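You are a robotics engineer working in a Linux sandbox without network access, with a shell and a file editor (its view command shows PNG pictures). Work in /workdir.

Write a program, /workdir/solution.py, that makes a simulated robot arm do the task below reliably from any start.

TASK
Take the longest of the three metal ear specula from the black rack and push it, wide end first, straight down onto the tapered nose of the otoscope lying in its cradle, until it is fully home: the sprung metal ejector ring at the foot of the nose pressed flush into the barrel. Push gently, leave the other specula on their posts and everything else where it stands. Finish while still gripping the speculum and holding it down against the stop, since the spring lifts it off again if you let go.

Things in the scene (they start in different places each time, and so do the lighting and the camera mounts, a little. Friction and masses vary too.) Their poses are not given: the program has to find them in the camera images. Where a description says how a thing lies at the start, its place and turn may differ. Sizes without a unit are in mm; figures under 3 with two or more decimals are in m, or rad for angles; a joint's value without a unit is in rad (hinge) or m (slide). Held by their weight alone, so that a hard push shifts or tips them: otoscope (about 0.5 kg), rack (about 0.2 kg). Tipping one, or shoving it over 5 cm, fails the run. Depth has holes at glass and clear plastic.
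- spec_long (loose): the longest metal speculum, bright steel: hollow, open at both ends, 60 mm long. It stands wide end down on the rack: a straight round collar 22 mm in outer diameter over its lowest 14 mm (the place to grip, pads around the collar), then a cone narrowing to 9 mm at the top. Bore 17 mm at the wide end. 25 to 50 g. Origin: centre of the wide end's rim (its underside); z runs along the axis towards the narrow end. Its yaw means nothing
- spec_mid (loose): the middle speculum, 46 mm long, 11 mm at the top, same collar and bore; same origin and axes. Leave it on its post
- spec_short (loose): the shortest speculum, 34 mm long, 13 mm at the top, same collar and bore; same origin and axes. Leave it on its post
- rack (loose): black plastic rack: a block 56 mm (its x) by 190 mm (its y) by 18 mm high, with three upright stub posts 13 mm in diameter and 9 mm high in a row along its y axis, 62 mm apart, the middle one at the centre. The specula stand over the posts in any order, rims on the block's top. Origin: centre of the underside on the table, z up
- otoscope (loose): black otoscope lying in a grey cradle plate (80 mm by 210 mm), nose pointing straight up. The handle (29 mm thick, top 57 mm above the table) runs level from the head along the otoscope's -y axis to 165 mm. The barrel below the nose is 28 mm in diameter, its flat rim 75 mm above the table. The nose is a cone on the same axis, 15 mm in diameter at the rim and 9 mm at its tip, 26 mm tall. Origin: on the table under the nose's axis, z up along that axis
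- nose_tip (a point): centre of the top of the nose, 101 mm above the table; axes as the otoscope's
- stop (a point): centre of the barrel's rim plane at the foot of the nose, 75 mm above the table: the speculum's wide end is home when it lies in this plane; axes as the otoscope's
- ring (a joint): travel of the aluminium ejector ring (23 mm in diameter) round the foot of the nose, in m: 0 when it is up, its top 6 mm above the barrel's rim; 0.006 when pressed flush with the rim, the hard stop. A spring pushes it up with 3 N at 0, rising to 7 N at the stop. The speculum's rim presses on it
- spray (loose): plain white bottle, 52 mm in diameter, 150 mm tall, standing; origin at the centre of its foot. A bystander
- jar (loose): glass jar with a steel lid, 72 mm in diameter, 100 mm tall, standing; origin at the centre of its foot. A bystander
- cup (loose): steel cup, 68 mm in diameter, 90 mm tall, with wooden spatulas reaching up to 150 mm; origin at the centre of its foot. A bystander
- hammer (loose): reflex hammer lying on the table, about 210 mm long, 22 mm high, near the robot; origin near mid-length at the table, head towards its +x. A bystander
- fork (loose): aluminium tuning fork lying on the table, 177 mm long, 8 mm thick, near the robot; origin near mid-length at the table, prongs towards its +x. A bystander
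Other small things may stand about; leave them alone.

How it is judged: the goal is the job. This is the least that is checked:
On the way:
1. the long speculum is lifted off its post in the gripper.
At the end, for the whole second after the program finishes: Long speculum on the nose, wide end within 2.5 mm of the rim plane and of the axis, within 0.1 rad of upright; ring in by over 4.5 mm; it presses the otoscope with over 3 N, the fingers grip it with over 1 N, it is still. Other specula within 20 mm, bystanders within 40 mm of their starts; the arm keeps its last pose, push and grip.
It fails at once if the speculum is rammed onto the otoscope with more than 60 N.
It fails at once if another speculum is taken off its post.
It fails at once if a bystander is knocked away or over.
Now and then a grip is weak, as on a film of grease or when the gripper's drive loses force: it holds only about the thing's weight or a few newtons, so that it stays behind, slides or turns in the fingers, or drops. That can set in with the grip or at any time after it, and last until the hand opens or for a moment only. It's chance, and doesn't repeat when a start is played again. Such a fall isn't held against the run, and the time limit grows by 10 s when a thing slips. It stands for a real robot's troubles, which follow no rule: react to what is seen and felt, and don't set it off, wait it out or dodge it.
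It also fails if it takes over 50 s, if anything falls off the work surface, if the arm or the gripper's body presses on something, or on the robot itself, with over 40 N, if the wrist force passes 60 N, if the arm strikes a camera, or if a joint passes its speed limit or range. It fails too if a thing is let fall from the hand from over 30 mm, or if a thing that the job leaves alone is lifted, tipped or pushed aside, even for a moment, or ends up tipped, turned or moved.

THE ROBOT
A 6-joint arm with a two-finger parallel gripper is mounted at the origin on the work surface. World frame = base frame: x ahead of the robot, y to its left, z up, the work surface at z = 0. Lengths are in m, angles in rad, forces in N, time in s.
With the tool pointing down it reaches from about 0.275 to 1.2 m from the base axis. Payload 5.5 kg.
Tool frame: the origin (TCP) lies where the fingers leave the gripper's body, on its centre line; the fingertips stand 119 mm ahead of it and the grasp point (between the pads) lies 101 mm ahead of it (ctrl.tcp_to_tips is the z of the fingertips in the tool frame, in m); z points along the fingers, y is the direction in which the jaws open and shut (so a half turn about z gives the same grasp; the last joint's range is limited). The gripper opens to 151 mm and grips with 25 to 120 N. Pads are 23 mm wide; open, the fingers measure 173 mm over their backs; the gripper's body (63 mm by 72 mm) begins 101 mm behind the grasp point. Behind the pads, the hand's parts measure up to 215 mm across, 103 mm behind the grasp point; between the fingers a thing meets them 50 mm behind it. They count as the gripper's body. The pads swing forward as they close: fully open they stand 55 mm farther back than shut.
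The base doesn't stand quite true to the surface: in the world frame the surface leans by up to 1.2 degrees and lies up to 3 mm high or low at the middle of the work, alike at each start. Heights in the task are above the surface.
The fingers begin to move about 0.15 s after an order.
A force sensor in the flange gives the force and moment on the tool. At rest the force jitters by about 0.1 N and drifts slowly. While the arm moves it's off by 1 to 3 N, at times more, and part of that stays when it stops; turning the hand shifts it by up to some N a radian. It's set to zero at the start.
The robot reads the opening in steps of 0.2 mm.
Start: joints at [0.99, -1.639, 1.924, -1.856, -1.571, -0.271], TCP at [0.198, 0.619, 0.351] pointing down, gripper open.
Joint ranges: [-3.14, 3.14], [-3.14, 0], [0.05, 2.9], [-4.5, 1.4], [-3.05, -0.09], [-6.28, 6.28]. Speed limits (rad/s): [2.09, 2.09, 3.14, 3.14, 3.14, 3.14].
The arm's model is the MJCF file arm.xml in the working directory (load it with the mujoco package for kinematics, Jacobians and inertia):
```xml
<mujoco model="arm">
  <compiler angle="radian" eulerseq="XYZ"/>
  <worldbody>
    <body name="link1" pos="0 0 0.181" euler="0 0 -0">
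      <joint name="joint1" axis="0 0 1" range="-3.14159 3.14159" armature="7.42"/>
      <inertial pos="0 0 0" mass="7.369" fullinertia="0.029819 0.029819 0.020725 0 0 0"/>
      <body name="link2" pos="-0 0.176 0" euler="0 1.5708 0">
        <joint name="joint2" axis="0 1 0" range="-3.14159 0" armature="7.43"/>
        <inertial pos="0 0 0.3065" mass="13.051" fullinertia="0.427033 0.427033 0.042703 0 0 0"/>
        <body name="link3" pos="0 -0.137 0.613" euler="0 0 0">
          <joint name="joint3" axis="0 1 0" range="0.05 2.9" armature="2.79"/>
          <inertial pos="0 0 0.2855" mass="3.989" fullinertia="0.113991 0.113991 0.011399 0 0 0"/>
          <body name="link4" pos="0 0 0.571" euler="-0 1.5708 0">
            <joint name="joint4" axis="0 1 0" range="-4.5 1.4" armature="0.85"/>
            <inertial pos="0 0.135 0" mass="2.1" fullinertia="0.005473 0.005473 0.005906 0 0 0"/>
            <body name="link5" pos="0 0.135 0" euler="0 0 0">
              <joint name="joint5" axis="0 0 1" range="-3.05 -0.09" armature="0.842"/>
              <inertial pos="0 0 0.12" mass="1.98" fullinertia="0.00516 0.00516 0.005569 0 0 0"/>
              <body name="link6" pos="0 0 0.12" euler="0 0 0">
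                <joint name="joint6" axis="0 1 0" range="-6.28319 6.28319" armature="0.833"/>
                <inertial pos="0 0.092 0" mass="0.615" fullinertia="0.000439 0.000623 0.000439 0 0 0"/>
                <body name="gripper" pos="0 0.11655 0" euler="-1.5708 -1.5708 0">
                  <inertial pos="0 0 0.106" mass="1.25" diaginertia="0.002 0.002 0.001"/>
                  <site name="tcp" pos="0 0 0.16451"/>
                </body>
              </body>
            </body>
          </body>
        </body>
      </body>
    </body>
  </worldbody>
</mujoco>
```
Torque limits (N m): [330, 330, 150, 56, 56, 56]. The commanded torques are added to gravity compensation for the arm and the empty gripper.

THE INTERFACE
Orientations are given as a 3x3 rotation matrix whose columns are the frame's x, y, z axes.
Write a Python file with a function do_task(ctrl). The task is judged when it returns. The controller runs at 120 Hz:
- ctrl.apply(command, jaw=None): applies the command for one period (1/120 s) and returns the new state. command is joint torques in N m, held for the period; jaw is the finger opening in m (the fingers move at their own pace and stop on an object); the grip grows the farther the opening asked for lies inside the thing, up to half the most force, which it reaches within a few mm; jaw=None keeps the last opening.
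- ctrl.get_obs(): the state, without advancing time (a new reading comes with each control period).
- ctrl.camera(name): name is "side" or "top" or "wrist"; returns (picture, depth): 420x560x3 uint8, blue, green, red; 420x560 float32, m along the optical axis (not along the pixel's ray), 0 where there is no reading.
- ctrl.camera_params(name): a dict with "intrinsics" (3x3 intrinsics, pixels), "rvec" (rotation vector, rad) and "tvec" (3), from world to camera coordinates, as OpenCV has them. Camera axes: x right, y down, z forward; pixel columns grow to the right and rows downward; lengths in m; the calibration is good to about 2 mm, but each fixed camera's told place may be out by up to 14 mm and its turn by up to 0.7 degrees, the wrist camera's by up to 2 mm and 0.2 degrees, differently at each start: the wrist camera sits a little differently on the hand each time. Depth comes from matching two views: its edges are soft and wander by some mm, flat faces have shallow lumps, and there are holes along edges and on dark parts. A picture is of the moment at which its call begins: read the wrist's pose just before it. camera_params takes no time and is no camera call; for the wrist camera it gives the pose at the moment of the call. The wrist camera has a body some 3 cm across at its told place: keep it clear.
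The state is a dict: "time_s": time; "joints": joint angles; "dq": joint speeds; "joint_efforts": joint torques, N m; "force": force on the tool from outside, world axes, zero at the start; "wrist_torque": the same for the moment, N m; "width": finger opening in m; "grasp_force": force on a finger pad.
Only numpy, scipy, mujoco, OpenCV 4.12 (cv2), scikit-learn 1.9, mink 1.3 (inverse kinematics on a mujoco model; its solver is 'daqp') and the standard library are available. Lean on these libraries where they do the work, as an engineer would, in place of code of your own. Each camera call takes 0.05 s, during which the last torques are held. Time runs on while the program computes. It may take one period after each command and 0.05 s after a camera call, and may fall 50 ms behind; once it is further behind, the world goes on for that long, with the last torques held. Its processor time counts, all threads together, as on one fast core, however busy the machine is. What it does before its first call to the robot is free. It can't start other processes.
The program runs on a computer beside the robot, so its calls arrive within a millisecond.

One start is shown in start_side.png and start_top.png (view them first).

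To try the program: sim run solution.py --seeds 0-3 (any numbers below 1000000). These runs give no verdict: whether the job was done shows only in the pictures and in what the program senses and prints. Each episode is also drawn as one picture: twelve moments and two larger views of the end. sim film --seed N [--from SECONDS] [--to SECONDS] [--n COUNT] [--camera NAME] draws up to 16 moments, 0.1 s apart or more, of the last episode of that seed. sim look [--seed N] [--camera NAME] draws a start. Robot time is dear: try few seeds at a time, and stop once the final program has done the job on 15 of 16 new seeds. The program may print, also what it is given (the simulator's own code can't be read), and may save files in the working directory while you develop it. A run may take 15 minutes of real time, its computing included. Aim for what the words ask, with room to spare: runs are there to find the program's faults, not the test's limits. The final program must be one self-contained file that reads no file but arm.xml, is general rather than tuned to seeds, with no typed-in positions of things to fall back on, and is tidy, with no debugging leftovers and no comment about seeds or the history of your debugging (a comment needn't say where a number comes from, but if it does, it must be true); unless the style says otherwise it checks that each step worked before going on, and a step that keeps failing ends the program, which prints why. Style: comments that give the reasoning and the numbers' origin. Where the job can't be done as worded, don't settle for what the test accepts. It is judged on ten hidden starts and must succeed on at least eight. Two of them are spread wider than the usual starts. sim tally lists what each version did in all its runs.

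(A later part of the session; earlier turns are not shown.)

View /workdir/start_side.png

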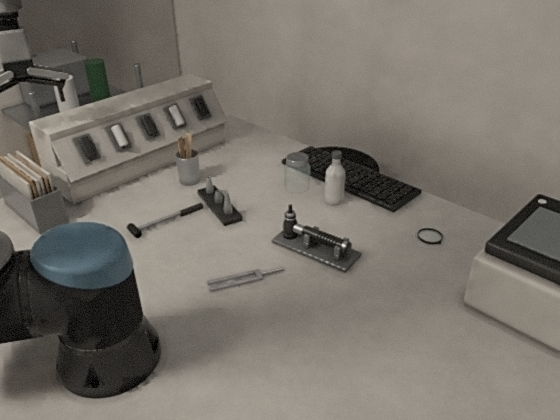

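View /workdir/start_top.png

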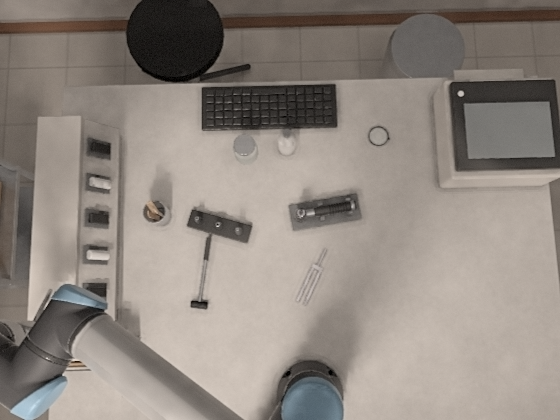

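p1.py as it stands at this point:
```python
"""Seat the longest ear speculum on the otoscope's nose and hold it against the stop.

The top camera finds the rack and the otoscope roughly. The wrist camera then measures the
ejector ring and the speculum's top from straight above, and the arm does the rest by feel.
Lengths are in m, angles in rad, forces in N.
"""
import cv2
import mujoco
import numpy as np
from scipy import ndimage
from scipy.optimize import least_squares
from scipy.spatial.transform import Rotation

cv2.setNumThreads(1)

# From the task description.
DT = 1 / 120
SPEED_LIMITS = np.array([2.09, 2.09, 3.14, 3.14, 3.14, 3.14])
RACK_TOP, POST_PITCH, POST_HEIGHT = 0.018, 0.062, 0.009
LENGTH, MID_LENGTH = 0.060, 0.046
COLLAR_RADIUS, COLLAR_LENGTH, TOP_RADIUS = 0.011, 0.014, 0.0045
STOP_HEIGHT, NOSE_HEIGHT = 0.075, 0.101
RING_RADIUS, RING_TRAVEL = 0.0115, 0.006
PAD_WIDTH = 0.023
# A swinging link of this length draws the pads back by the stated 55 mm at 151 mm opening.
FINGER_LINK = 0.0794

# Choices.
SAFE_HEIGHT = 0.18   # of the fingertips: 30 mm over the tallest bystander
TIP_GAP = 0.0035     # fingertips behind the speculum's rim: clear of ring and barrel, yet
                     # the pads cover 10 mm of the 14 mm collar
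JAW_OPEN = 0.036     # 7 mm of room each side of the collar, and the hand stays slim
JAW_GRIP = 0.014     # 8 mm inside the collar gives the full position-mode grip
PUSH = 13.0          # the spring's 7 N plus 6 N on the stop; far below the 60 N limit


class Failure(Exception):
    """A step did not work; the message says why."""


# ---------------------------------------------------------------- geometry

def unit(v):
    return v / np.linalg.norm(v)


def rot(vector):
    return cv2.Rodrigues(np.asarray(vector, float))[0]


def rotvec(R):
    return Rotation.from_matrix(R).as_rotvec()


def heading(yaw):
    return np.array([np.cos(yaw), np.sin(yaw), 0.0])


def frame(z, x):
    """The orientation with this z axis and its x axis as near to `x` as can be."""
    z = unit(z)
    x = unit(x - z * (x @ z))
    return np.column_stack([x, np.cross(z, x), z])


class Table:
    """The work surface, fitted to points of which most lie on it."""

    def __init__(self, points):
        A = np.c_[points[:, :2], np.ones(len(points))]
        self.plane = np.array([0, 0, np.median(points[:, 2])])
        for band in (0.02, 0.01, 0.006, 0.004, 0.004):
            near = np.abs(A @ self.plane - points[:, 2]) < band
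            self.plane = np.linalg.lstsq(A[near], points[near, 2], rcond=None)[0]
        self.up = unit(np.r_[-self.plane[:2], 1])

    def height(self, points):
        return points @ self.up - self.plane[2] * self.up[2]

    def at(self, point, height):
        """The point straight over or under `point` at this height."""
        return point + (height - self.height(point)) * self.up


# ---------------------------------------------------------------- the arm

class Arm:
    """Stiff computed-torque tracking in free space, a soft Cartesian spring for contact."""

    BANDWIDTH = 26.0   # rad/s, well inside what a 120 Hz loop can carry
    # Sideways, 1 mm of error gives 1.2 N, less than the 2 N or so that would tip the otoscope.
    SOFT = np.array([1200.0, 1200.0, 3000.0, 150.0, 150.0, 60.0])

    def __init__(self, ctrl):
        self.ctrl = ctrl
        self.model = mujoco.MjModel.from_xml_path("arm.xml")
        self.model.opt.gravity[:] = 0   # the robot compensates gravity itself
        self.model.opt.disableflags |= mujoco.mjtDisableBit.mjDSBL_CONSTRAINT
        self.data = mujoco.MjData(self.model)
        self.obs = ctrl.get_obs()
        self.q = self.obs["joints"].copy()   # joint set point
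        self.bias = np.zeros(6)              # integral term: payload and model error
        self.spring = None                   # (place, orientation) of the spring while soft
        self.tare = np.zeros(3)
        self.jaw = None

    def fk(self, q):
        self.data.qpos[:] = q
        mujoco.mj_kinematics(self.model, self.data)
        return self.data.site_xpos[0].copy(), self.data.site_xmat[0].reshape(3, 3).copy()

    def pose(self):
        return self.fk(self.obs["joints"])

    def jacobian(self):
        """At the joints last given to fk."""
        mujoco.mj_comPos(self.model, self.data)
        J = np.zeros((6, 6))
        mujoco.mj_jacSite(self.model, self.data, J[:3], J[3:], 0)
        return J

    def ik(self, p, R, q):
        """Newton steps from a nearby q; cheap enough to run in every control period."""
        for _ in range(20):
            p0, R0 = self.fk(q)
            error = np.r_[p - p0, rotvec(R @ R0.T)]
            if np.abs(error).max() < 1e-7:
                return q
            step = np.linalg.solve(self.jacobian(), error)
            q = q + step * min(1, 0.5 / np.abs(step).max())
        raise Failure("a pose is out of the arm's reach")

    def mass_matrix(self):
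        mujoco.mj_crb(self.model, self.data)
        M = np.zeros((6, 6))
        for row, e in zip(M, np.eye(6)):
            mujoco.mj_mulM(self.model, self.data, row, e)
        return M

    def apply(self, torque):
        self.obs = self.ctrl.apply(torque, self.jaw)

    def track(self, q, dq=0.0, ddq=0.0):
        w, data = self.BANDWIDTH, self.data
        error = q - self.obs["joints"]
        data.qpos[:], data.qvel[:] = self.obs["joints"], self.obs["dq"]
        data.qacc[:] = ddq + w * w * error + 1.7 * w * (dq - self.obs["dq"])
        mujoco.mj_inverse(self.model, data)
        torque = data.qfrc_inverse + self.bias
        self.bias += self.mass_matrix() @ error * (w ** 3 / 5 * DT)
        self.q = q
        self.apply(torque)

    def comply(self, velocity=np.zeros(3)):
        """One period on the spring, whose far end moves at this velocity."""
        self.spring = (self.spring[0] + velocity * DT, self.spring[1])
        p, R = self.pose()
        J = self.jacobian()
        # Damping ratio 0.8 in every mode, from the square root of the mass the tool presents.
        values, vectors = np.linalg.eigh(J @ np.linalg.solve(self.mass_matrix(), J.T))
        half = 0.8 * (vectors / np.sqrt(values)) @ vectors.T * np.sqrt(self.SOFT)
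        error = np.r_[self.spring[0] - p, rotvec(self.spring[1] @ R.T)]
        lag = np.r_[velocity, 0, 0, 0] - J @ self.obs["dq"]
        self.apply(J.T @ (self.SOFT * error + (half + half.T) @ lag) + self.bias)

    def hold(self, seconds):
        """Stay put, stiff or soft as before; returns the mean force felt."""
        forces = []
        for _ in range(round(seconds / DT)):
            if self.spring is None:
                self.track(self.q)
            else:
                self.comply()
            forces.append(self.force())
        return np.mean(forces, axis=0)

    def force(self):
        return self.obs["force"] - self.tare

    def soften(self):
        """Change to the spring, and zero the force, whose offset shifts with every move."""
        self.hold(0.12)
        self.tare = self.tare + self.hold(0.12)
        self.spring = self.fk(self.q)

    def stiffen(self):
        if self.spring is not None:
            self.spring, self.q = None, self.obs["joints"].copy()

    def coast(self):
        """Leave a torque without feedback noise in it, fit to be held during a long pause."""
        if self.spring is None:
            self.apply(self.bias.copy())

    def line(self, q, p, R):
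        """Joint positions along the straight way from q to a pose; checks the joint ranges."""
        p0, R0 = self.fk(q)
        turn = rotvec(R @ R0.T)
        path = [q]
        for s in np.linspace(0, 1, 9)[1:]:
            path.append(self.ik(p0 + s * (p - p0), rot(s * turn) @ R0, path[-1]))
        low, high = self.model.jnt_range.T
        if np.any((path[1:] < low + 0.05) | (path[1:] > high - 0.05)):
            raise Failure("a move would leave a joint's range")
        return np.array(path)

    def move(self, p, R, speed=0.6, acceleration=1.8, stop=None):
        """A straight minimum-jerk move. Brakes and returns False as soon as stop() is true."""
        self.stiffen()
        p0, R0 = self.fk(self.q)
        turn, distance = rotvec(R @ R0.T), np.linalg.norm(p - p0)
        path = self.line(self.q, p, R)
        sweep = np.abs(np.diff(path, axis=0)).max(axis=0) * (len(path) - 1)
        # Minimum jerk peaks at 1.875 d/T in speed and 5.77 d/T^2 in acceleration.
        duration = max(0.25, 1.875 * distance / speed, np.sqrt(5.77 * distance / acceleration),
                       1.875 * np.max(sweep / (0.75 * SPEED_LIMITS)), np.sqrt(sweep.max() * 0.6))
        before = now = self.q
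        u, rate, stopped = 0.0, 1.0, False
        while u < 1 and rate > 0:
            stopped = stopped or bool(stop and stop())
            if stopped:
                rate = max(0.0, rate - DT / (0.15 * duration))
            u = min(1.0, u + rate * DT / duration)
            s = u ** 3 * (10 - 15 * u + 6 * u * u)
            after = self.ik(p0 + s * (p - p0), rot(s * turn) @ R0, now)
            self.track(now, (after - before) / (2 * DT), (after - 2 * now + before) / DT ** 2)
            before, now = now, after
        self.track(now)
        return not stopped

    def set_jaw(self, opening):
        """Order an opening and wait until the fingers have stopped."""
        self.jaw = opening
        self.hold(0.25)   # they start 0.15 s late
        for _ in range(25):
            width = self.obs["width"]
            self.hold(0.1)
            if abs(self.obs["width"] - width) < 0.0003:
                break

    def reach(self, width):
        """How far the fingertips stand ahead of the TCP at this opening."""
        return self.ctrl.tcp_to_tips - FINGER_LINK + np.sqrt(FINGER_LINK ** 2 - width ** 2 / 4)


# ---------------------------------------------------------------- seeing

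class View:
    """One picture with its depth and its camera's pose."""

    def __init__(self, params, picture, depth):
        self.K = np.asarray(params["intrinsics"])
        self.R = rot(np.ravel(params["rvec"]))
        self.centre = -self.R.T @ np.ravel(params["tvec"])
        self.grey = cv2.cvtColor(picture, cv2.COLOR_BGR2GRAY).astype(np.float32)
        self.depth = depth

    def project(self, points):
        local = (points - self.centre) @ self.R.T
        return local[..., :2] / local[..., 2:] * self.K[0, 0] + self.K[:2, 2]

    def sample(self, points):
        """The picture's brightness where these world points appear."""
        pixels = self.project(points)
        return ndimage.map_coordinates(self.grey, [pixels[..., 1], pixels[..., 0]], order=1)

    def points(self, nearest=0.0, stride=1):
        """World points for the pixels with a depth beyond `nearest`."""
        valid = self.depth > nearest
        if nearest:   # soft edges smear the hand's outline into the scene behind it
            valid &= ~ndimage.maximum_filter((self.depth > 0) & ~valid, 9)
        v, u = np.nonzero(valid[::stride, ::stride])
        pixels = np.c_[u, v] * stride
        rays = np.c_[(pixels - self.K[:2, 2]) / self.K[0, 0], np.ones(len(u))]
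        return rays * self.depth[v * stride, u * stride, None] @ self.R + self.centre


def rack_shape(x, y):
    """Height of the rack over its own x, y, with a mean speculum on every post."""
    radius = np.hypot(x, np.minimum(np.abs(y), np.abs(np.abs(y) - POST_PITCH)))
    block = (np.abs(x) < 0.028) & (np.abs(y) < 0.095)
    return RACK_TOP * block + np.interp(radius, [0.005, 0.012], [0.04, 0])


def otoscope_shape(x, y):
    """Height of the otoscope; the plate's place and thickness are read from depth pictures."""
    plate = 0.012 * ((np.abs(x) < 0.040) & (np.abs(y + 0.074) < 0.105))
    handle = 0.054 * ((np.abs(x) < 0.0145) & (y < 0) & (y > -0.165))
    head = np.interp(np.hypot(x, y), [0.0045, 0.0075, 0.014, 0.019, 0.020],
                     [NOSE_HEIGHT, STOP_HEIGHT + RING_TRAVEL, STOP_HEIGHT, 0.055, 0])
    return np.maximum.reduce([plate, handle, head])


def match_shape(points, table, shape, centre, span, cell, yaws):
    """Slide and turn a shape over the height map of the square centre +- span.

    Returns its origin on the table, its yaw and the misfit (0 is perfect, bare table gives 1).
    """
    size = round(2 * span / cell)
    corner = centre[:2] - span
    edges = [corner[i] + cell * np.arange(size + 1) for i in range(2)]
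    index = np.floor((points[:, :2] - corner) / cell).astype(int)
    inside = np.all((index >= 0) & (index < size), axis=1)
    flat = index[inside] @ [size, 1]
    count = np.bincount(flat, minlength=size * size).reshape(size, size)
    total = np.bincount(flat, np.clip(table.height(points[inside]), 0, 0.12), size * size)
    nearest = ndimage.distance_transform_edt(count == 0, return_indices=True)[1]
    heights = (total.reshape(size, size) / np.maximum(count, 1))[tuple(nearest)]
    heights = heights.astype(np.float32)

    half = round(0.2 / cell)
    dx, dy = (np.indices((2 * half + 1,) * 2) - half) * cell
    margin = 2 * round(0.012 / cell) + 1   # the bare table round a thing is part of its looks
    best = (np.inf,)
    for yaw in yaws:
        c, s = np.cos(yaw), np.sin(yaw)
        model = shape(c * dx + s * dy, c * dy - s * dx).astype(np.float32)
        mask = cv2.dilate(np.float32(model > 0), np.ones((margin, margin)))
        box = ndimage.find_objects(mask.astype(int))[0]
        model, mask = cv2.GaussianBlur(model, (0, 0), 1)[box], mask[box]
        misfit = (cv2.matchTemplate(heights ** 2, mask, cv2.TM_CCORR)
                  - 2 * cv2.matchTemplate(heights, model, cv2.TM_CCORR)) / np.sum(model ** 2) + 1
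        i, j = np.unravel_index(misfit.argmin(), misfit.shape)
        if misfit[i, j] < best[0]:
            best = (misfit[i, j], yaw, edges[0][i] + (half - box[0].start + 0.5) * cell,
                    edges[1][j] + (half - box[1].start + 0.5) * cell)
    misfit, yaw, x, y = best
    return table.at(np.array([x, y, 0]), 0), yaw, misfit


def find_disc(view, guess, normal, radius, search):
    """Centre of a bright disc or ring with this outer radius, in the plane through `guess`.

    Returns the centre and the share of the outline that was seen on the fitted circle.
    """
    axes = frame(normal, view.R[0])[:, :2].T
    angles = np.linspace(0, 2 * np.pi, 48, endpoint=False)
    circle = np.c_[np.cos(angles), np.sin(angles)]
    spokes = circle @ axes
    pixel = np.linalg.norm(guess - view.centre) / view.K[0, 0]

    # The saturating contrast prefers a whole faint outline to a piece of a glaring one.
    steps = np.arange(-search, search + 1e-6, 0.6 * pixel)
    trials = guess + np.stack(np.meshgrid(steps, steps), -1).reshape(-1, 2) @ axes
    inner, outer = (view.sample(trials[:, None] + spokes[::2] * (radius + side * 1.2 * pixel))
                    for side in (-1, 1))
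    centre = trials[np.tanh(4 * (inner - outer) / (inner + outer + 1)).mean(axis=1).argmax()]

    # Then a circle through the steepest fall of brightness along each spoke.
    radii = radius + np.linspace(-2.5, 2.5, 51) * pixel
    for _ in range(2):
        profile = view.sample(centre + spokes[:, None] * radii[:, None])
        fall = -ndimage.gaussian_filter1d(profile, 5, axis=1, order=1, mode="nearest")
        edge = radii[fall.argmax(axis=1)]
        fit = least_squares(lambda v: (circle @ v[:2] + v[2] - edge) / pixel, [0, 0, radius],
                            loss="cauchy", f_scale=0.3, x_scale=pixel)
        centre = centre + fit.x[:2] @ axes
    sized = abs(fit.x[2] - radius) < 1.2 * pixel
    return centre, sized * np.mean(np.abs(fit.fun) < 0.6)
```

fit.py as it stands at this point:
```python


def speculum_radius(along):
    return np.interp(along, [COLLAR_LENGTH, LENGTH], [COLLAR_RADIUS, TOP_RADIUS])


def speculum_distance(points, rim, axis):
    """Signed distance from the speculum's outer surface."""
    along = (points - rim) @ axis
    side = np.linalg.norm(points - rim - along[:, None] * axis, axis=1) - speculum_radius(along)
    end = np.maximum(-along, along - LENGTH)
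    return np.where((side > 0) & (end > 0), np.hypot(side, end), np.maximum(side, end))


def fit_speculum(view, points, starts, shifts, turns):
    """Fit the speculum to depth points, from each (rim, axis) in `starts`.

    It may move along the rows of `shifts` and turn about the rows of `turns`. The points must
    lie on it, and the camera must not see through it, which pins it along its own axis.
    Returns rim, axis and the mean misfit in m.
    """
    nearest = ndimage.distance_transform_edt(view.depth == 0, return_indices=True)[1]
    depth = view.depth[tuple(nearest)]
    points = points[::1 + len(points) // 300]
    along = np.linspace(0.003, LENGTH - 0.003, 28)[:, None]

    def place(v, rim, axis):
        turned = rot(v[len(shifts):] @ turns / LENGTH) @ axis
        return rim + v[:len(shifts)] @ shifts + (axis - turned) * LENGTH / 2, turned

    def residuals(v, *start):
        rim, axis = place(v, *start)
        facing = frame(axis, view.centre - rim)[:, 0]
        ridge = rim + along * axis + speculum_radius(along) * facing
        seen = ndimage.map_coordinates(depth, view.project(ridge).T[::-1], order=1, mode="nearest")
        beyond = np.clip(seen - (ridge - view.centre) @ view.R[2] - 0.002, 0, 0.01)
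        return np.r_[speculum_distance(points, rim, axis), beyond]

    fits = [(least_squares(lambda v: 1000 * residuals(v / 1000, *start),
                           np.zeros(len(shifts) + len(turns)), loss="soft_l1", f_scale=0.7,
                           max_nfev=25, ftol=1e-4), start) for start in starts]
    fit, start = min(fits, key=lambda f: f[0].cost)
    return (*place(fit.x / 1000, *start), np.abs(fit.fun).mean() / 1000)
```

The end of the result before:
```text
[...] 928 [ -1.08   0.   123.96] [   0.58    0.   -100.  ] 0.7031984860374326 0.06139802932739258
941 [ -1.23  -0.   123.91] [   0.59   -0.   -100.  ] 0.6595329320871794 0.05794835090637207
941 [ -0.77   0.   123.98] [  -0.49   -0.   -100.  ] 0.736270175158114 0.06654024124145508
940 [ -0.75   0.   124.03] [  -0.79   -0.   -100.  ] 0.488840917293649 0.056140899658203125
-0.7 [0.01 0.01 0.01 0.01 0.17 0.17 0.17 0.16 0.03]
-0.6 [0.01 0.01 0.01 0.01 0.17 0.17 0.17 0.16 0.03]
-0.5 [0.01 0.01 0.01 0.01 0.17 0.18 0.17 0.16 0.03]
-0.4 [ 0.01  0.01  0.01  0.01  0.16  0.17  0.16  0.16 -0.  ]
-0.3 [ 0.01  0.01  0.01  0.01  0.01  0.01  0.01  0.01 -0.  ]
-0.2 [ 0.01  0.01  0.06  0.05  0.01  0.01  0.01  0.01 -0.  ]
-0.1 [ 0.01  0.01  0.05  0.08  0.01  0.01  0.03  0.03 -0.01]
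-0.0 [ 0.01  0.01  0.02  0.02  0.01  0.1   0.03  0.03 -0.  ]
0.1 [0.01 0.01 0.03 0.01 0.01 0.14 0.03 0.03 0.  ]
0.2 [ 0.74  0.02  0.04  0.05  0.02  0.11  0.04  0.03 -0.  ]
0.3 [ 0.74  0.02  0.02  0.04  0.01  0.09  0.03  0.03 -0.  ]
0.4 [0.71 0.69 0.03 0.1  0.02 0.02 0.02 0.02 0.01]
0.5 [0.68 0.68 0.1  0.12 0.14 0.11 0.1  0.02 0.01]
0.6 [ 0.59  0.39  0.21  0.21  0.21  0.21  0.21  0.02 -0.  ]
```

```bash
cd /workdir; python - <<'E'
s=open('p1.py').read()
s=s.replace('''PAD_WIDTH = 0.023
''','')
s=s.replace('''RACK_TOP, POST_PITCH, POST_HEIGHT = 0.018, 0.062, 0.009''','''RACK_TOP, POST_PITCH = 0.018, 0.062''')
s=s.replace('''RING_RADIUS, RING_TRAVEL = 0.0115, 0.006
''','''RING_RADIUS, RING_TRAVEL = 0.0115, 0.006
RING_HEIGHT = STOP_HEIGHT + RING_TRAVEL
''').replace('[NOSE_HEIGHT, STOP_HEIGHT + RING_TRAVEL, STOP','[NOSE_HEIGHT, RING_HEIGHT, STOP')
s=s.replace('''JAW_GRIP = 0.014     # 8 mm inside the collar gives the full position-mode grip
''','''JAW_GRIP = 0.003     # narrower than any part of the speculum, so only an empty hand gets there
''')
s=s.replace('''far below the 60 N limit
''','''far below the 60 N limit
CARRY_HEIGHT = 0.116  # of the rim: it clears the nose even if the collar slides 10 mm in the pads
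HAND_RANGE = 0.26    # wrist depths under this are the hand itself (fingertips at about 0.24)
WORK_CENTRE, WORK_SPAN = np.array([0.6, 0.0, 0.0]), 0.55   # the square of table that is searched
ATTEMPTS = 5
''')
s=s.replace('''and the arm does the rest by feel.
''','''and the arm does the rest by feel.
A speculum that shifts in the fingers is set loosely on the nose and gripped afresh; one that
stays behind or falls is looked for and picked up again, standing or lying.
''')
s=s.replace('''    def comply(self, velocity=np.zeros(3)):''','''    def comply(self, velocity=np.zeros(3), damping=0.8):''')
s=s.replace('''# Damping ratio 0.8 in every mode, from the square root of the mass the tool presents.''','''# The same damping ratio in every mode, from the root of the mass the tool presents.''')
s=s.replace("half = 0.8 * (vec","half = damping * (vec")
s=s.replace('''            self.apply(self.bias.copy())
''','''            self.apply(self.bias.copy())
        else:
            self.comply(damping=0)
''')
s=s.replace('''    edges = [corner[i] + cell * np.arange(size + 1) for i in range(2)]
''','')
s=s.replace('''            best = (misfit[i, j], yaw, edges[0][i] + (half - box[0].start + 0.5) * cell,
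                    edges[1][j] + (half - box[1].start + 0.5) * cell)
    misfit, yaw, x, y = best
    return table.at(np.array([x, y, 0]), 0), yaw, misfit''','''            origin = np.array([i - box[0].start, j - box[1].start]) + half + 0.5
            best = (misfit[i, j], yaw, corner + origin * cell)
    misfit, yaw, origin = best
    return table.at(np.r_[origin, 0], 0), yaw, misfit''')
open('p1.py','w').write(s)
E
cat > p2.py <<'E'


class Scenery:
    """Height map of what stands on the table: to steer round it, and to spot what is new."""

    CELL = 0.004
    CORNER = WORK_CENTRE[:2] - WORK_SPAN
    SIZE = round(2 * WORK_SPAN / CELL)

    def __init__(self):
        self.rough = np.zeros((self.SIZE, self.SIZE))         # from the top camera
        self.fine = np.full((self.SIZE, self.SIZE), np.nan)   # from the wrist camera
        self.xy = self.CORNER + (np.moveaxis(np.indices(self.fine.shape), 0, -1) + 0.5) * self.CELL

    def cells(self, points):
        index = ((points[:, :2] - self.CORNER) // self.CELL).astype(int)
        return tuple(np.clip(index, 0, self.SIZE - 1).T)

    def grid(self, points, heights):
        grid = np.full(self.fine.shape, -np.inf)
        low = heights < 0.25   # higher points are the arm
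        np.maximum.at(grid, self.cells(points[low]), heights[low])
        return np.where(np.isinf(grid), np.nan, grid)

    def add_rough(self, points, heights):
        grid = np.nan_to_num(self.grid(points, heights))
        self.rough = ndimage.maximum_filter(np.where(grid > 0.010, grid, 0), 3)   # lumps and blur

    def add_fine(self, points, heights):
        # The lowest of all views, because each smears the edges that face away from it.
        self.fine = np.fmin(self.fine, self.grid(points, heights))

    def cap(self, point, radius, height):
        near = np.linalg.norm(self.xy - point[:2], axis=-1) < radius
        for grid in (self.rough, self.fine):
            grid[near] = np.minimum(grid[near], height)

    def heights(self):
        return np.where(np.isnan(self.fine), self.rough, self.fine)

    def rise(self, points, heights):
        """How far each point stands above anything mapped within a cell of it."""
        return heights - ndimage.maximum_filter(self.heights(), 3)[self.cells(points)]

    def obstacles(self, table, near, radius):
        """Tops of the things round a place, with points down their sides."""
        heights = self.heights()
        keep = (heights > 0.005) & (np.linalg.norm(self.xy - near[:2], axis=-1) < radius)
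        keep &= np.indices(keep.shape).sum(axis=0) % 2 == 0
        tops = np.c_[self.xy[keep], np.c_[self.xy[keep], np.ones(keep.sum())] @ table.plane]
        tops[:, 2] += heights[keep]
        return np.vstack([tops[heights[keep] > drop] - [0, 0, drop] for drop in (0, 0.05, 0.1)])


# The hand at JAW_OPEN as boxes (centre, half sizes) in the tool frame. Fingers and links are
# measured in the wrist camera's depth; body, camera and wrist are generous.
HAND = np.array([[(0, 0.023, 0.091), (0.012, 0.005, 0.026)],
                 [(0, -0.023, 0.091), (0.012, 0.005, 0.026)],
                 [(0, 0, 0.033), (0.021, 0.049, 0.033)],
                 [(0, 0, -0.085), (0.040, 0.045, 0.085)],
                 [(0.087, 0.017, -0.104), (0.025, 0.025, 0.025)],
                 [(0, 0, -0.270), (0.065, 0.065, 0.100)]])


def clearance(points, p, R):
    """Least distance of the points from the fingers, and from the rest of the hand."""
    outside = np.maximum(np.abs((points - p) @ R - HAND[:, :1]) - HAND[:, 1:], 0)
    gaps = np.sqrt(np.einsum("bpi,bpi->bp", outside, outside).min(axis=1, initial=1))
    return gaps[:2].min(), gaps[2:].min()


# ---------------------------------------------------------------- the job

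class Job:
    """The speculum's pose is always (rim, axis): the wide end's centre, and the way to the top."""

    def __init__(self, ctrl):
        self.ctrl = ctrl
        self.arm = Arm(ctrl)
        self.scenery = Scenery()
        self.table = self.nose = self.post = None
        self.touched_table = False
        p, R = self.arm.pose()
        params = ctrl.camera_params("wrist")
        self.camera = R.T @ (-rot(np.ravel(params["rvec"])).T @ np.ravel(params["tvec"]) - p)
        self.camera_error = np.zeros(3)   # both in the tool frame
        # The present grip: the speculum's pose in the tool frame, how it looked and felt at
        # first, and whether it has stayed so.
        self.held = self.first_look = self.first_feel = None
        self.firm = False

    def note(self, text):
        print(f"{self.arm.obs['time_s']:5.1f} s: {text}")

    # ------------------------------------------------------------ looking

    def picture(self, name="wrist"):
        self.arm.hold(0.1)
        self.arm.coast()
        view = View(self.ctrl.camera_params(name), *self.ctrl.camera(name))
        if name == "wrist":
            view.centre += self.arm.pose()[1] @ self.camera_error
        self.arm.obs = self.ctrl.get_obs()
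        return view

    def down(self, yaw):
        return frame(-self.table.up, heading(yaw))

    def yaw(self):
        """The present heading of the tool's x axis, read off the jaws, which stay level."""
        jaws = self.arm.pose()[1][:, 1]
        return np.arctan2(jaws[0], -jaws[1])

    def hover(self, point, R, extra=0.0, **how):
        height = SAFE_HEIGHT + self.ctrl.tcp_to_tips + extra
        return self.arm.move(self.table.at(point, height), R, **how)

    def rise(self):
        self.hover(*self.arm.pose(), speed=0.4)

    def measure(self, what, point, radius, yaw):
        """Centre of a bright ring, seen from straight above so that its height hardly matters.

        The range is always that to the ejector ring, so one camera correction serves all.
        """
        R = self.down(yaw)
        for shift in (0, 0.02, -0.02):   # another angle of view moves any glare
            self.hover(point - R @ (self.camera + [0, shift, 0]), R,
                       max(0, self.table.height(point) - RING_HEIGHT))
            centre, seen = find_disc(self.picture(), point, self.table.up, radius, 0.007)
            if seen > 0.6:
                return centre
        raise Failure(f"cannot make out {what}")

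    def locate(self, what, points, shape, centre, span, cell, yaws):
        origin, yaw, misfit = match_shape(points, self.table, shape, centre, span, cell, yaws)
        if misfit > 0.5:
            raise Failure(f"cannot find {what} (misfit {misfit:.2f})")
        return origin, yaw

    def map_view(self, view):
        points = view.points(HAND_RANGE)
        self.scenery.add_fine(points, self.table.height(points))
        return points

    def survey(self):
        """Find the table, the nose's axis and the long speculum's post."""
        self.arm.jaw = JAW_OPEN
        overview = self.picture("top").points()
        overview = overview[np.all(np.abs(overview - WORK_CENTRE) < WORK_SPAN, axis=1)]
        self.table = Table(overview[::9])
        overview_heights = self.table.height(overview)
        everywhere = (WORK_CENTRE, WORK_SPAN, 0.005)
        rack, rack_yaw = self.locate("the rack", overview, rack_shape, *everywhere,
                                     np.radians(np.arange(-90, 90, 10)))
        rough_nose, nose_yaw = self.locate("the otoscope", overview, otoscope_shape, *everywhere,
                                           np.radians(np.arange(-180, 180, 10)))

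        self.hover(rough_nose, self.down(0))
        view = self.picture()
        self.table = Table(view.points(HAND_RANGE, 4))
        nose, _ = self.locate("the otoscope", self.map_view(view), otoscope_shape, rough_nose,
                              0.24, 0.003, nose_yaw + np.radians(np.arange(-10, 11, 5)))

        # The camera's mounting error turns with the hand and the ring does not, so two
        # measurements about a quarter turn apart give both.
        yaws = (-0.8, 0.8)
        first, second = (self.measure("the ejector ring", self.table.at(nose, RING_HEIGHT),
                                      RING_RADIUS, yaw) for yaw in yaws)
        A, B = (self.down(yaw)[:, :2] for yaw in yaws)
        self.camera_error[:2] = np.linalg.lstsq(A - B, second - first, rcond=None)[0]
        if np.linalg.norm(self.camera_error) > 0.006:   # 2 mm and 0.2 degrees make under 5 mm
            raise Failure("the two measurements of the ejector ring disagree")
        self.nose = self.table.at(first + A @ self.camera_error[:2], 0)
        offset = self.nose - rough_nose
        self.scenery.add_rough(overview + offset, overview_heights)

        # With the jaws along the row of posts, the fingers hide none of the specula.
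        self.hover(rack + offset, self.down(rack_yaw))
        points = self.map_view(self.picture())
        rack, rack_yaw = self.locate("the rack", points, rack_shape, rack + offset, 0.16, 0.003,
                                     rack_yaw + np.radians(np.arange(-12, 13, 3)))
        posts = [rack + i * POST_PITCH * heading(rack_yaw + np.pi / 2) for i in (-1, 0, 1)]
        tops = [self.top_height(points, post) for post in posts]
        _, second_top, first_top = sorted(tops)
        if first_top - second_top < (LENGTH - MID_LENGTH) / 2:
            raise Failure(f"cannot tell which speculum is longest (tops at {np.round(tops, 3)})")
        self.post = posts[np.argmax(tops)]
        self.scenery.cap(self.post, 0.022, RACK_TOP)   # the speculum itself is not scenery

    def top_height(self, points, place):
        """Height of what stands at a place; depth blur takes about 3 mm off a speculum's top."""
        near = np.linalg.norm(points[:, :2] - place[:2], axis=1) < 0.012
        return np.percentile(np.r_[0, self.table.height(points[near])], 97)

    def standing(self, place, support):
        """Pose of the speculum that stands near `place` on a support of this height."""
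        top = self.measure("the speculum's top", self.table.at(place, support + LENGTH),
                           TOP_RADIUS, self.yaw())
        return self.table.at(top, support), self.table.up

    def spot(self, view):
        """Pose of the speculum among the things that are new in this view, or None."""
        table = self.table
        points = view.points(HAND_RANGE)
        heights = table.height(points)
        rise = np.where(heights < 0.16, self.scenery.rise(points, heights), 0)
        cells = self.scenery.cells(points)
        mask = np.zeros(self.scenery.fine.shape, bool)
        mask[tuple(c[rise > 0.005] for c in cells)] = True
        labels = np.where(rise > 0.005, ndimage.label(mask, np.ones((3, 3)))[0][cells], 0)
        counts = np.bincount(labels)[1:]
        found = []
        for label in 1 + np.argsort(-counts)[:4]:
            blob = points[labels == label]
            if len(blob) < 100 or np.ptp(blob, axis=0).max() > 1.4 * LENGTH:
                continue
            middle, top = blob.mean(axis=0), np.percentile(heights[labels == label], 98)
            way = np.linalg.svd(blob[:, :2] - middle[:2], full_matrices=False)[2][0]
            level = table.at(middle, top - COLLAR_RADIUS)
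            starts = [(level - 0.4 * LENGTH * axis, axis) for axis in np.outer([1, -1], [*way, 0])]
            starts.append((table.at(middle, top - LENGTH), table.up))
            fits = [fit_speculum(view, blob, rim, axis, np.eye(3), frame(axis, np.ones(3)).T[:2])
                    for rim, axis in starts]
            found.append(min(fits, key=lambda fit: fit[2]))
            self.arm.hold(0.05)
            self.arm.coast()
            print('   spot', len(blob), found[-1])
        rim, axis, misfit = min(found, key=lambda fit: fit[2], default=(None, None, np.inf))
        return (rim, axis) if misfit < 0.002 else None

    def search(self, near):
        """Look for the speculum round the place where it left the hand; returns its pose."""
        R = self.down(np.clip(self.yaw(), -1.6, 1.6))
        around = [near + 0.16 * heading(angle) for angle in np.radians([180, 90, 0, -90])]
        for place in [near] + around:
            self.hover(place, R)
            pose = self.spot(self.picture())
            if pose:
                break
        else:
            raise Failure("the speculum is nowhere to be seen")

        # Look again from straight above, until it has stopped rolling.
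        for _ in range(12):
            before = pose[0] + pose[1] * LENGTH / 2
            self.hover(before - R @ self.camera, R)
            again = self.spot(self.picture())
            pose = again or pose
            if again and np.linalg.norm(pose[0] + pose[1] * LENGTH / 2 - before) < 0.0025:
                break
        else:
            raise Failure("the fallen speculum cannot be pinned down")

        rim, axis = pose
        if axis @ self.table.up > np.cos(0.15):
            for support in (0, RACK_TOP, RING_HEIGHT):
                if abs(self.table.height(rim) - support) < 0.006:
                    return self.standing(rim + axis * LENGTH, support)
        return pose

    # ------------------------------------------------------------ gripping

    def choose_pose(self, poses, obstacles):
        """The best of some (cost, p, R) that the hand can come down to; returns p, R."""
        up, now = self.table.up, self.arm.pose()[1]
        ranked = []
        for cost, p, R in poses:
            wrist = p - 0.28 * R[:, 2]
            if np.hypot(*wrist[:2]) < 0.28:   # it would come close to the arm's own base
                continue
            cost += 0.3 * np.linalg.norm(rotvec(R @ now.T))
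            ranked.append((cost, p, R))
        best = (np.inf, None, None)
        for cost, p, R in sorted(ranked, key=lambda pose: pose[0]):
            if cost > best[0]:
                break
            gaps = [clearance(obstacles, p + lift * up, R) for lift in (0, 0.04, 0.08)]
            fingers, body = np.min(gaps, axis=0)
            if fingers < 0.001 or body < 0.005:
                continue
            cost += 200 * max(0, 0.008 - fingers) + 100 * max(0, 0.03 - body)
            if cost < best[0] and self.arm.can_reach(p, R):
                best = (cost, p, R)
        if best[1] is None:
            raise Failure("there is no room for the hand")
        return best[1:]

    def obstacles(self, rim, axis):
        """The scenery round the speculum, less the support under it if it stands upright."""
        points = self.scenery.obstacles(self.table, rim, 0.35)
        if axis @ self.table.up > 0.8:
            points = points[(self.table.height(points) > self.table.height(rim) + 0.005)
                            & (np.linalg.norm(points[:, :2] - rim[:2], axis=1) > 0.022)]
        return points

    def grasp_pose(self, rim, axis):
        """Fingertips on the axis, TIP_GAP behind the rim, and the jaws level.

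        A standing speculum is taken from above. For a lying one the hand leans over its narrow
        end, so that it leans about as much the other way once the speculum is upright.
        """
        up = self.table.up
        tips = rim + TIP_GAP * axis
        tilt = np.arccos(np.clip(axis @ up, -1, 1))
        if tilt < 0.1:
            options = [(0, frame(-axis, heading(yaw))) for yaw in np.radians(np.arange(-90, 91, 15))]
        else:
            across = unit(np.cross(up, axis))
            leans = [lean for lean in np.radians(np.arange(0, 61, 10)) if -0.1 < tilt - lean < 1.1]
            options = [(2 * abs(lean - tilt / 2),
                        frame(-rot(lean * across) @ up, side * np.cross(across, up)))
                       for lean in leans for side in (1, -1)]
        reach = self.arm.reach(2 * COLLAR_RADIUS)
        poses = []
        for cost, R in options:
            corner = self.table.height(tips) - HAND[0, 1, 0] * abs(R[:, 0] @ up)
            poses.append((cost, tips - reach * R[:, 2] + max(0, 0.002 - corner) * up, R))
        return self.choose_pose(poses, self.obstacles(rim, axis))

    def feel_down(self, distance, speed, force=2.0):
        """Sink on the spring until something pushes back; returns whether it did.

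        The spring gives way to steady side forces, so that a taper centres the hand instead
        of shoving the otoscope.
        """
        arm, up = self.arm, self.table.up
        felt = np.zeros(3)
        for _ in range(round(distance / speed / DT)):
            felt += 0.3 * (arm.force() - felt)
            if felt @ up > force:
                return True
            side = felt - (felt @ up) * up
            excess = max(0, 1 - 0.8 / (np.linalg.norm(side) + 1e-9))   # noise stays under 0.8 N
            arm.comply(0.01 * excess * side - speed * up)
        return False

    def grip(self, rim, axis):
        """Close the fingers on the collar; returns the speculum's rim, or None if it was missed."""
        arm, up = self.arm, self.table.up
        p, R = self.grasp_pose(rim, axis)
        self.hover(p, R, max(0, self.table.height(rim) - RING_HEIGHT))
        if not self.touched_table:
            # The camera's heights are good to 2 mm or so. Touching the rack's top with the open
            # fingers makes them exact, for the rack and for everything after it.
            expected = self.table.at(p, RACK_TOP + arm.reach(JAW_OPEN))
            arm.move(expected + 0.0045 * up, R, speed=0.3)
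            arm.soften()
            if not self.feel_down(0.011, 0.007):
                raise Failure("the rack's top is not where the camera saw it")
            error = (arm.pose()[0] - expected) @ up
            if error > 0.004:
                raise Failure("the fingers met something above the rack")
            self.table.plane[2] += error
            p, rim = p + error * up, rim + error * up
            self.touched_table = True
        else:
            arm.move(p + 0.02 * up, R, speed=0.3)
            arm.soften()
            if not arm.move(p, R, speed=0.04, stop=lambda: np.linalg.norm(arm.force()) > 6):
                self.note("the fingers met something on the way down")
                return None
        arm.move(p, R)

        for _ in range(3):
            arm.soften()   # the pads swing forward as they close, and the arm must give way
            arm.set_jaw(JAW_GRIP)
            if arm.obs["width"] < 0.012:
                self.note("the fingers missed the collar")
                return None
            if arm.obs["grasp_force"] > 20:   # a sound grip reads about 60 N
                break
            self.note("the grip is weak; gripping again")
            arm.set_jaw(JAW_OPEN)
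        else:
            raise Failure("the gripper does not build up its force")

        # Closing has pulled the speculum into the middle plane between the pads.
        p, R = arm.pose()
        self.held = (R.T @ (rim - p) * [1, 0, 1], unit(R.T @ axis * [1, 0, 1]))
        self.first_feel = (arm.obs["width"], arm.obs["grasp_force"])
        self.first_look = self.look_in_hand()
        self.firm = True
        return rim

    def in_hand(self):
        """The held speculum's pose in the world."""
        p, R = self.arm.pose()
        return p + R @ self.held[0], R @ self.held[1]

    def rim_height(self):
        return self.table.height(self.in_hand()[0])

    def empty(self):
        return self.arm.obs["width"] < JAW_GRIP + 0.002

    def grip_changed(self):
        width, force = self.first_feel
        return (abs(self.arm.obs["width"] - width) > 0.001
                or self.arm.obs["grasp_force"] < force / 2)

    def look_in_hand(self):
        """The speculum's pose in the tool frame as the depth shows it, or None."""
        view = self.picture()
        p, R = self.arm.pose()
        points = view.points()
        local = (points - p) @ R
        points = points[np.all(np.abs(local - [0, 0, 0.08]) < [0.05, 0.005, 0.035], axis=1)]
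        if len(points) < 60:
            return None
        rim, axis = self.in_hand()
        fits = []
        for slide, turn in [(0, 0), (0.02, 0), (0.005, 0.7), (0.005, -0.7)]:
            fits.append(fit_speculum(view, points, rim - slide * axis, rot(turn * R[:, 1]) @ axis,
                                     R.T[[0, 2]], R.T[[1]]))
            if fits[-1][2] < 0.0012:
                break
        rim, axis, misfit = min(fits, key=lambda fit: fit[2])
        print('   hand', len(points), R.T @ (rim - p), R.T @ axis, misfit)
        return R.T @ (rim - p), R.T @ axis

    def still_held(self):
        """Check the grip by eye and by feel, and follow the speculum if it has shifted."""
        look = None if self.empty() else self.look_in_hand()
        if self.empty():
            self.note("the speculum has left the fingers")
            return False
        if self.grip_changed():
            self.note("the grip has changed")
            self.first_feel = (self.arm.obs["width"], self.arm.obs["grasp_force"])
            self.firm = False
        if look and self.first_look:
            # Only changes count, since the fit has a steady bias; it repeats to 0.5 mm, 0.02 rad.
            shift, turn = np.subtract(look, self.first_look)
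            if np.linalg.norm(shift) > 0.0015 or np.linalg.norm(turn) > 0.05:
                self.note(f"the speculum has slipped by {np.linalg.norm(shift) * 1000:.0f} mm"
                          f" and {np.linalg.norm(turn):.2f} rad")
                self.held = (self.held[0] + shift, unit(self.held[1] + turn))
                self.first_look, self.firm = look, False
        return True

    def let_go(self):
        self.arm.set_jaw(JAW_OPEN)
        self.rise()

    def set_down(self, distance):
        """Lower the speculum until it rests, and let go."""
        self.arm.stiffen()
        self.arm.soften()
        self.feel_down(distance, 0.015)
        self.let_go()

    # ------------------------------------------------------------ carrying and pushing

    def move_held(self, rim, R, **how):
        """Bring the held speculum's rim to a point; returns False if it is lost on the way.

        Accelerations stay near a tenth of gravity, so as to add little to the grip's load.
        """
        for _ in range(6):
            before = self.held
            arrived = self.arm.move(rim - R @ self.held[0], R, acceleration=1.0,
                                    stop=self.grip_changed, **how)
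            if not self.still_held():
                return False
            if arrived and self.held is before:
                break
        return True

    def seat_pose(self):
        """The hand's orientation that holds the speculum upright on the nose."""
        stop, up = self.table.at(self.nose, STOP_HEIGHT), self.table.up
        upright = frame(self.held[1], np.array([0, 1.0, 0])).T
        turns = self.yaw() - np.pi / 2 + np.radians(np.arange(0, 360, 15))
        options = [frame(up, heading(turn)) @ upright for turn in turns]
        poses = [(0, stop - R @ self.held[0], R) for R in options]
        return self.choose_pose(poses, self.obstacles(stop, up))[1]

    def carry_height(self, R):
        """The lowest rim height at which the hand clears everything on the way to the nose."""
        (p0, R0), start = self.arm.pose(), self.in_hand()[0]
        points = self.scenery.obstacles(self.table, (start + self.nose) / 2, 0.45)
        points = points[(self.table.height(points) > 0.07)
                        & (np.linalg.norm(points[:, :2] - self.nose[:2], axis=1) > 0.025)]
        turn = rotvec(R @ R0.T)
        for height in (CARRY_HEIGHT, 0.14):
            a, b = (self.table.at(point, height) for point in (start, self.nose))
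            way = [(a + s * (b - a), rot(s * turn) @ R0) for s in np.linspace(0, 1, 15)]
            if all(min(clearance(points, rim - Rs @ self.held[0], Rs)) > 0.02 for rim, Rs in way):
                return height
        return SAFE_HEIGHT

    def lift(self):
        """Lift the speculum clear of its support; returns False if it does not come along."""
        start, R = self.in_hand()[0], self.arm.pose()[1]
        # 15 mm frees it from the 9 mm post, and a speculum that slips is still over its place.
        self.arm.move(self.arm.pose()[0] + 0.015 * self.table.up, R, acceleration=0.5,
                      stop=self.grip_changed)
        if not self.still_held():
            self.let_go()
        elif not self.firm:
            self.set_down(max(0, self.rim_height() - self.table.height(start)) + 0.002)
        return self.firm and not self.empty() and self.arm.jaw == JAW_GRIP

    def carry(self):
        """Bring the speculum upright over the nose; returns False if it is lost on the way."""
        R = self.seat_pose()
        # Setting a lying speculum upright swings the whole hand, which needs the free air.
        height = self.carry_height(R) if self.from_above() else SAFE_HEIGHT + 0.03
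        if not (self.move_held(self.table.at(self.in_hand()[0], height), self.arm.pose()[1],
                               speed=0.3)
                and self.move_held(self.table.at(self.nose, height), R, speed=0.4)):
            return False
        if not self.firm:
            return self.move_held(self.table.at(self.nose, CARRY_HEIGHT), self.seat_pose())
        return True

    def from_above(self):
        return self.held[1][2] < -np.cos(0.05)

    def meet_ring(self):
        """Slide the speculum down over the nose; returns whether it got as far as the ring."""
        arm = self.arm
        R = arm.pose()[1] if arm.spring else arm.fk(arm.q)[1]
        # Only the way across the pads is in doubt, and the bore catches the tip within 4 mm.
        across = unit(np.cross(R[:, 1], self.table.up))
        for offset in (0, 0.004, -0.004):
            above = self.table.at(self.nose, NOSE_HEIGHT + 0.005) + offset * across
            arm.move(above - R @ self.held[0], R, speed=0.2, acceleration=1.0)
            arm.soften()
            self.feel_down(NOSE_HEIGHT + 0.009 - RING_HEIGHT, 0.018)
            if self.rim_height() < NOSE_HEIGHT - 0.008:
                return abs(self.rim_height() - RING_HEIGHT) < 0.002
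            self.note("the rim has landed on the nose's tip")
            arm.move(arm.pose()[0] + 0.006 * self.table.up, R)
        raise Failure("the speculum does not go over the nose")

    def push_home(self):
        """Press the ring in against its spring; returns whether the speculum sits on the stop."""
        arm, up = self.arm, self.table.up
        start = self.rim_height()
        # The ramp ends on the arm's own spring force, which the knock on the stop cannot fool.
        while (arm.pose()[0] - arm.spring[0]) @ up * arm.SOFT[2] < PUSH:
            # Past the stop's height it is the fingers that go on, sliding down the collar.
            if self.rim_height() < STOP_HEIGHT - 0.0015 or self.grip_changed():
                self.note("the fingers slide on the collar")
                return False
            arm.comply(-0.008 * up)
        arm.hold(0.25)
        settled = self.rim_height()
        if not self.still_held():
            return False
        force, height = arm.hold(0.15) @ up, self.rim_height()
        self.note(f"pushing with {force:.1f} N, ring in by {(start - height) * 1000:.1f} mm,"
                  f" rim {(height - STOP_HEIGHT) * 1000:+.1f} mm from the stop's height")
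        return (self.firm and not self.grip_changed() and force > PUSH - 4
                and abs(start - height - RING_TRAVEL) < 0.0012 and abs(height - settled) < 0.0003)

    def ease_off(self):
        """Let the ring come back up under the speculum, so that it is not flung off."""
        arm, up = self.arm, self.table.up
        while (arm.pose()[0] - arm.spring[0]) @ up * arm.SOFT[2] > 1:
            arm.comply(0.02 * up)

    def attempt(self, rim, axis):
        """One go from wherever the speculum is. Unless it succeeds, the hand ends open and high."""
        if self.grip(rim, axis) is None:
            self.let_go()
            return False
        on_nose = (np.linalg.norm((rim - self.nose)[:2]) < 0.006
                   and abs(self.table.height(rim) - RING_HEIGHT) < 0.001)
        if on_nose:
            # It has 1.7 mm of play there: raise it off the ring and centre it.
            R = self.arm.pose()[1]
            self.arm.move(self.table.at(self.nose, RING_HEIGHT + 0.002) - R @ self.held[0], R)
            self.arm.soften()
            on_ring = self.feel_down(0.006, 0.01)
        elif not self.lift():
            return False
        elif not self.carry():
            self.let_go()
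            return False
        else:
            on_ring = self.meet_ring()
        # A slanted or shifted grip will do to put it on the nose, but not to push it home.
        if on_ring and self.firm and self.from_above() and self.push_home():
            return True
        self.ease_off()
        self.let_go()
        return False

    def run(self):
        self.survey()
        pose = self.standing(self.post, RACK_TOP)
        for attempts_left in reversed(range(ATTEMPTS)):
            if self.attempt(*pose):
                self.note("the speculum is home")
                self.arm.coast()
                return
            if attempts_left:
                self.note("looking for the speculum to grip it afresh")
                p, R = self.arm.pose()
                pose = self.search(p + self.ctrl.tcp_to_tips * R[:, 2])
        raise Failure(f"the speculum is not home after {ATTEMPTS} attempts")


def do_task(ctrl):
    job = Job(ctrl)
    try:
        job.run()
    except Failure as failure:
        job.note(f"giving up: {failure}")
E
python - <<'E'
s=open('fit.py').read()
s=s[:s.index('def fit_speculum')]+'''def fit_speculum(view, points, rim, axis, shifts, turns):
    """Fit the speculum to depth points, moving it along `shifts` and turning it about `turns`.

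    The points must lie on it, and the camera must not see through it, which pins it along its
    own axis. Returns rim, axis and the mean misfit.
    """
    points = points[::1 + len(points) // 300]
    along = np.linspace(0.003, LENGTH - 0.003, 28)[:, None]

    def place(v):
        turned = rot(v[len(shifts):] @ turns / LENGTH) @ axis
        return rim + v[:len(shifts)] @ shifts + (axis - turned) * LENGTH / 2, turned

    def residuals(v):
        base, way = place(v)
        facing = unit(view.centre - base - way * ((view.centre - base) @ way))
        ridge = base + along * way + speculum_radius(along) * facing
        seen = ndimage.map_coordinates(view.filled_depth, view.project(ridge).T[::-1], order=1,
                                       mode="nearest")
        beyond = np.clip(seen - (ridge - view.centre) @ view.R[2] - 0.002, 0, 0.01)
        return np.r_[speculum_distance(points, base, way), beyond]

    fit = least_squares(lambda mm: 1000 * residuals(mm / 1000), np.zeros(len(shifts) + len(turns)),
                        loss="soft_l1", f_scale=0.7, max_nfev=25, ftol=1e-4)
    return (*place(fit.x / 1000), np.abs(fit.fun).mean() / 1000)
'''
open('fit.py','w').write(s)
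s=open('p1.py').read()
s=s.replace('''    def project(self, points):''','''    @cached_property
    def filled_depth(self):
        nearest = ndimage.distance_transform_edt(self.depth == 0, return_distances=False,
                                                 return_indices=True)
        return self.depth[tuple(nearest)]

    def project(self, points):''').replace('"""\nimport cv2','"""\nfrom functools import cached_property\n\nimport cv2')
s=s.replace('''    def move(self, p, R,''','''    def can_reach(self, p, R):
        try:
            self.line(self.q, p, R)
        except Failure:
            return False
        return True

    def move(self, p, R,''')
open('p1.py','w').write(s)
E
cat p1.py fit.py p2.py > solution.py; cat solution.py rec.py > dev.py; sim run dev.py --seeds 3-8
```

```text
seed 3: ran (20.43 s, 0.27 s of it while the program computed)
  peaks (forces smoothed over 0.04 s; joint_speed as a share of its limit): {'wrist_N': 18.55, 'joint_speed': 0.75}
  printed:
     11.6 s: the grip is weak; gripping again
       hand 977 [-0.001   0.      0.1226] [ 0.0246  0.     -0.9997] 0.001297563319073127
       hand 962 [-0.0008 -0.      0.1227] [ 0.02    0.     -0.9998] 0.0006769762007329922
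       hand 925 [-0.0007 -0.      0.123 ] [ 0.0173  0.     -0.9999] 0.0005446799497062682
       hand 949 [-0.0004  0.      0.123 ] [ 0.0119 -0.     -0.9999] 0.0006414136748923968
       hand 930 [-0.0004 -0.      0.123 ] [ 0.0159 -0.     -0.9999] 0.0007075775271967195
     19.1 s: pushing with 13.2 N, ring in by 5.6 mm, rim +0.1 mm from the stop's height
     19.1 s: the speculum is home
    saved /workdir/data/r2009.pk
seed 4: ran (19.24 s, 0.25 s of it while the program computed)
  peaks (forces smoothed over 0.04 s; joint_speed as a share of its limit): {'wrist_N': 18.09, 'joint_speed': 0.74}
  printed:
       hand 876 [-0.0001  0.      0.1255] [ 0.0135  0.     -0.9999] 0.0009154027684370068
       hand 930 [0.0001 0.     0.1257] [ 0.0145 -0.     -0.9999] 0.0006540233648244747
       hand 904 [ 0.0001 -0.      0.1255] [ 0.0073  0.     -1.    ] 0.0006820290927924397
       hand 938 [ 0.0002 -0.      0.1258] [ 0.0054  0.     -1.    ] 0.0006696315208154813
       hand 936 [0.0003 0.     0.1256] [ 0.005  0.    -1.   ] 0.0008291085606829325
     17.9 s: pushing with 13.2 N, ring in by 5.5 mm, rim +0.0 mm from the stop's height
     17.9 s: the speculum is home
    saved /workdir/data/r9566.pk
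seed 5: ran (19.24 s, 0.19 s of it while the program computed)
  peaks (forces smoothed over 0.04 s; joint_speed as a share of its limit): {'wrist_N': 18.96, 'joint_speed': 0.75}
  printed:
       hand 924 [-0.0003  0.      0.1248] [ 0.0088 -0.     -1.    ] 0.0009880061318078023
       hand 920 [0.0001 0.     0.1254] [-0.0012 -0.     -1.    ] 0.001102856722369597
       hand 926 [0.0001 0.     0.125 ] [-0.0083 -0.     -1.    ] 0.0006304577762224178
       hand 933 [-0.0002 -0.      0.125 ] [ 0.0011 -0.     -1.    ] 0.0007527012941959072
       hand 946 [0.     0.     0.1253] [ 0.0057 -0.     -1.    ] 0.0007375431094365012
     17.9 s: pushing with 13.3 N, ring in by 5.8 mm, rim -0.2 mm from the stop's height
     17.9 s: the speculum is home
    saved /workdir/data/r5013.pk
seed 6: ran (20.88 s, 0.23 s of it while the program computed)
  peaks (forces smoothed over 0.04 s; joint_speed as a share of its limit): {'wrist_N': 19.02, 'joint_speed': 0.74}
  printed:
       hand 966 [-0.0001 -0.      0.1223] [ 0.0029  0.     -1.    ] 0.001007483991502782
       hand 981 [0.0001 0.     0.1224] [-0.0039  0.     -1.    ] 0.0006676619260676643
       hand 978 [-0.0001  0.      0.1226] [-0.004 -0.    -1.   ] 0.0006971751489459971
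       hand 973 [-0.0005  0.      0.1225] [ 0.0141 -0.     -0.9999] 0.00043768093091910105
       hand 987 [-0.001 -0.     0.122] [ 0.0202 -0.     -0.9998] 0.0007216646653241339
     19.6 s: pushing with 13.5 N, ring in by 5.6 mm, rim +0.4 mm from the stop's height
     19.6 s: the speculum is home
    saved /workdir/data/r1535.pk
seed 7: ran (19.91 s, 0.14 s of it while the program computed)
  peaks (forces smoothed over 0.04 s; joint_speed as a share of its limit): {'wrist_N': 17.65, 'joint_speed': 0.75}
  printed:
       hand 921 [-0.0001  0.      0.1232] [ 0.0127  0.     -0.9999] 0.0011426061862300496
       hand 961 [ 0.     -0.      0.1233] [ 0.0115  0.     -0.9999] 0.0009268314241450076
       hand 951 [ 0.0005 -0.      0.1233] [-0.0006 -0.     -1.    ] 0.0007154647776272369
       hand 948 [0.0001 0.     0.1233] [ 0.0086  0.     -1.    ] 0.000494972050187106
       hand 929 [-0.    -0.     0.123] [ 0.0076  0.     -1.    ] 0.0005298403388041797
     18.6 s: pushing with 13.4 N, ring in by 5.6 mm, rim -0.4 mm from the stop's height
     18.6 s: the speculum is home
    saved /workdir/data/r3789.pk
seed 8: ran (19.42 s, 0.14 s of it while the program computed)
  peaks (forces smoothed over 0.04 s; joint_speed as a share of its limit): {'wrist_N': 18.08, 'joint_speed': 0.75}
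  printed:
       hand 964 [-0.0004 -0.      0.1234] [ 0.0159 -0.     -0.9999] 0.0010968296322737179
       hand 926 [ 0.0003 -0.      0.1235] [-0.0018 -0.     -1.    ] 0.0008177064966332468
       hand 948 [ 0.     -0.      0.1239] [ 0.0051 -0.     -1.    ] 0.0005312556251096965
       hand 975 [ 0.0004 -0.      0.1234] [-0.0011 -0.     -1.    ] 0.0006730058748033502
       hand 975 [-0.0001  0.      0.1237] [ 0.0068  0.     -1.    ] 0.0005864701872966067
     18.1 s: pushing with 13.5 N, ring in by 5.8 mm, rim -0.6 mm from the stop's height
     18.1 s: the speculum is home
    saved /workdir/data/r3407.pk
seed 3 drawn, picture: /workdir/pics/film_15_3.png
seed 4 drawn, picture: /workdir/pics/film_15_4.png
seed 5 drawn, picture: /workdir/pics/film_15_5.png
seed 6 drawn, picture: /workdir/pics/film_15_6.png
seed 7 drawn, picture: /workdir/pics/film_15_7.png
seed 8 drawn, picture: /workdir/pics/film_15_8.png
6 run
```

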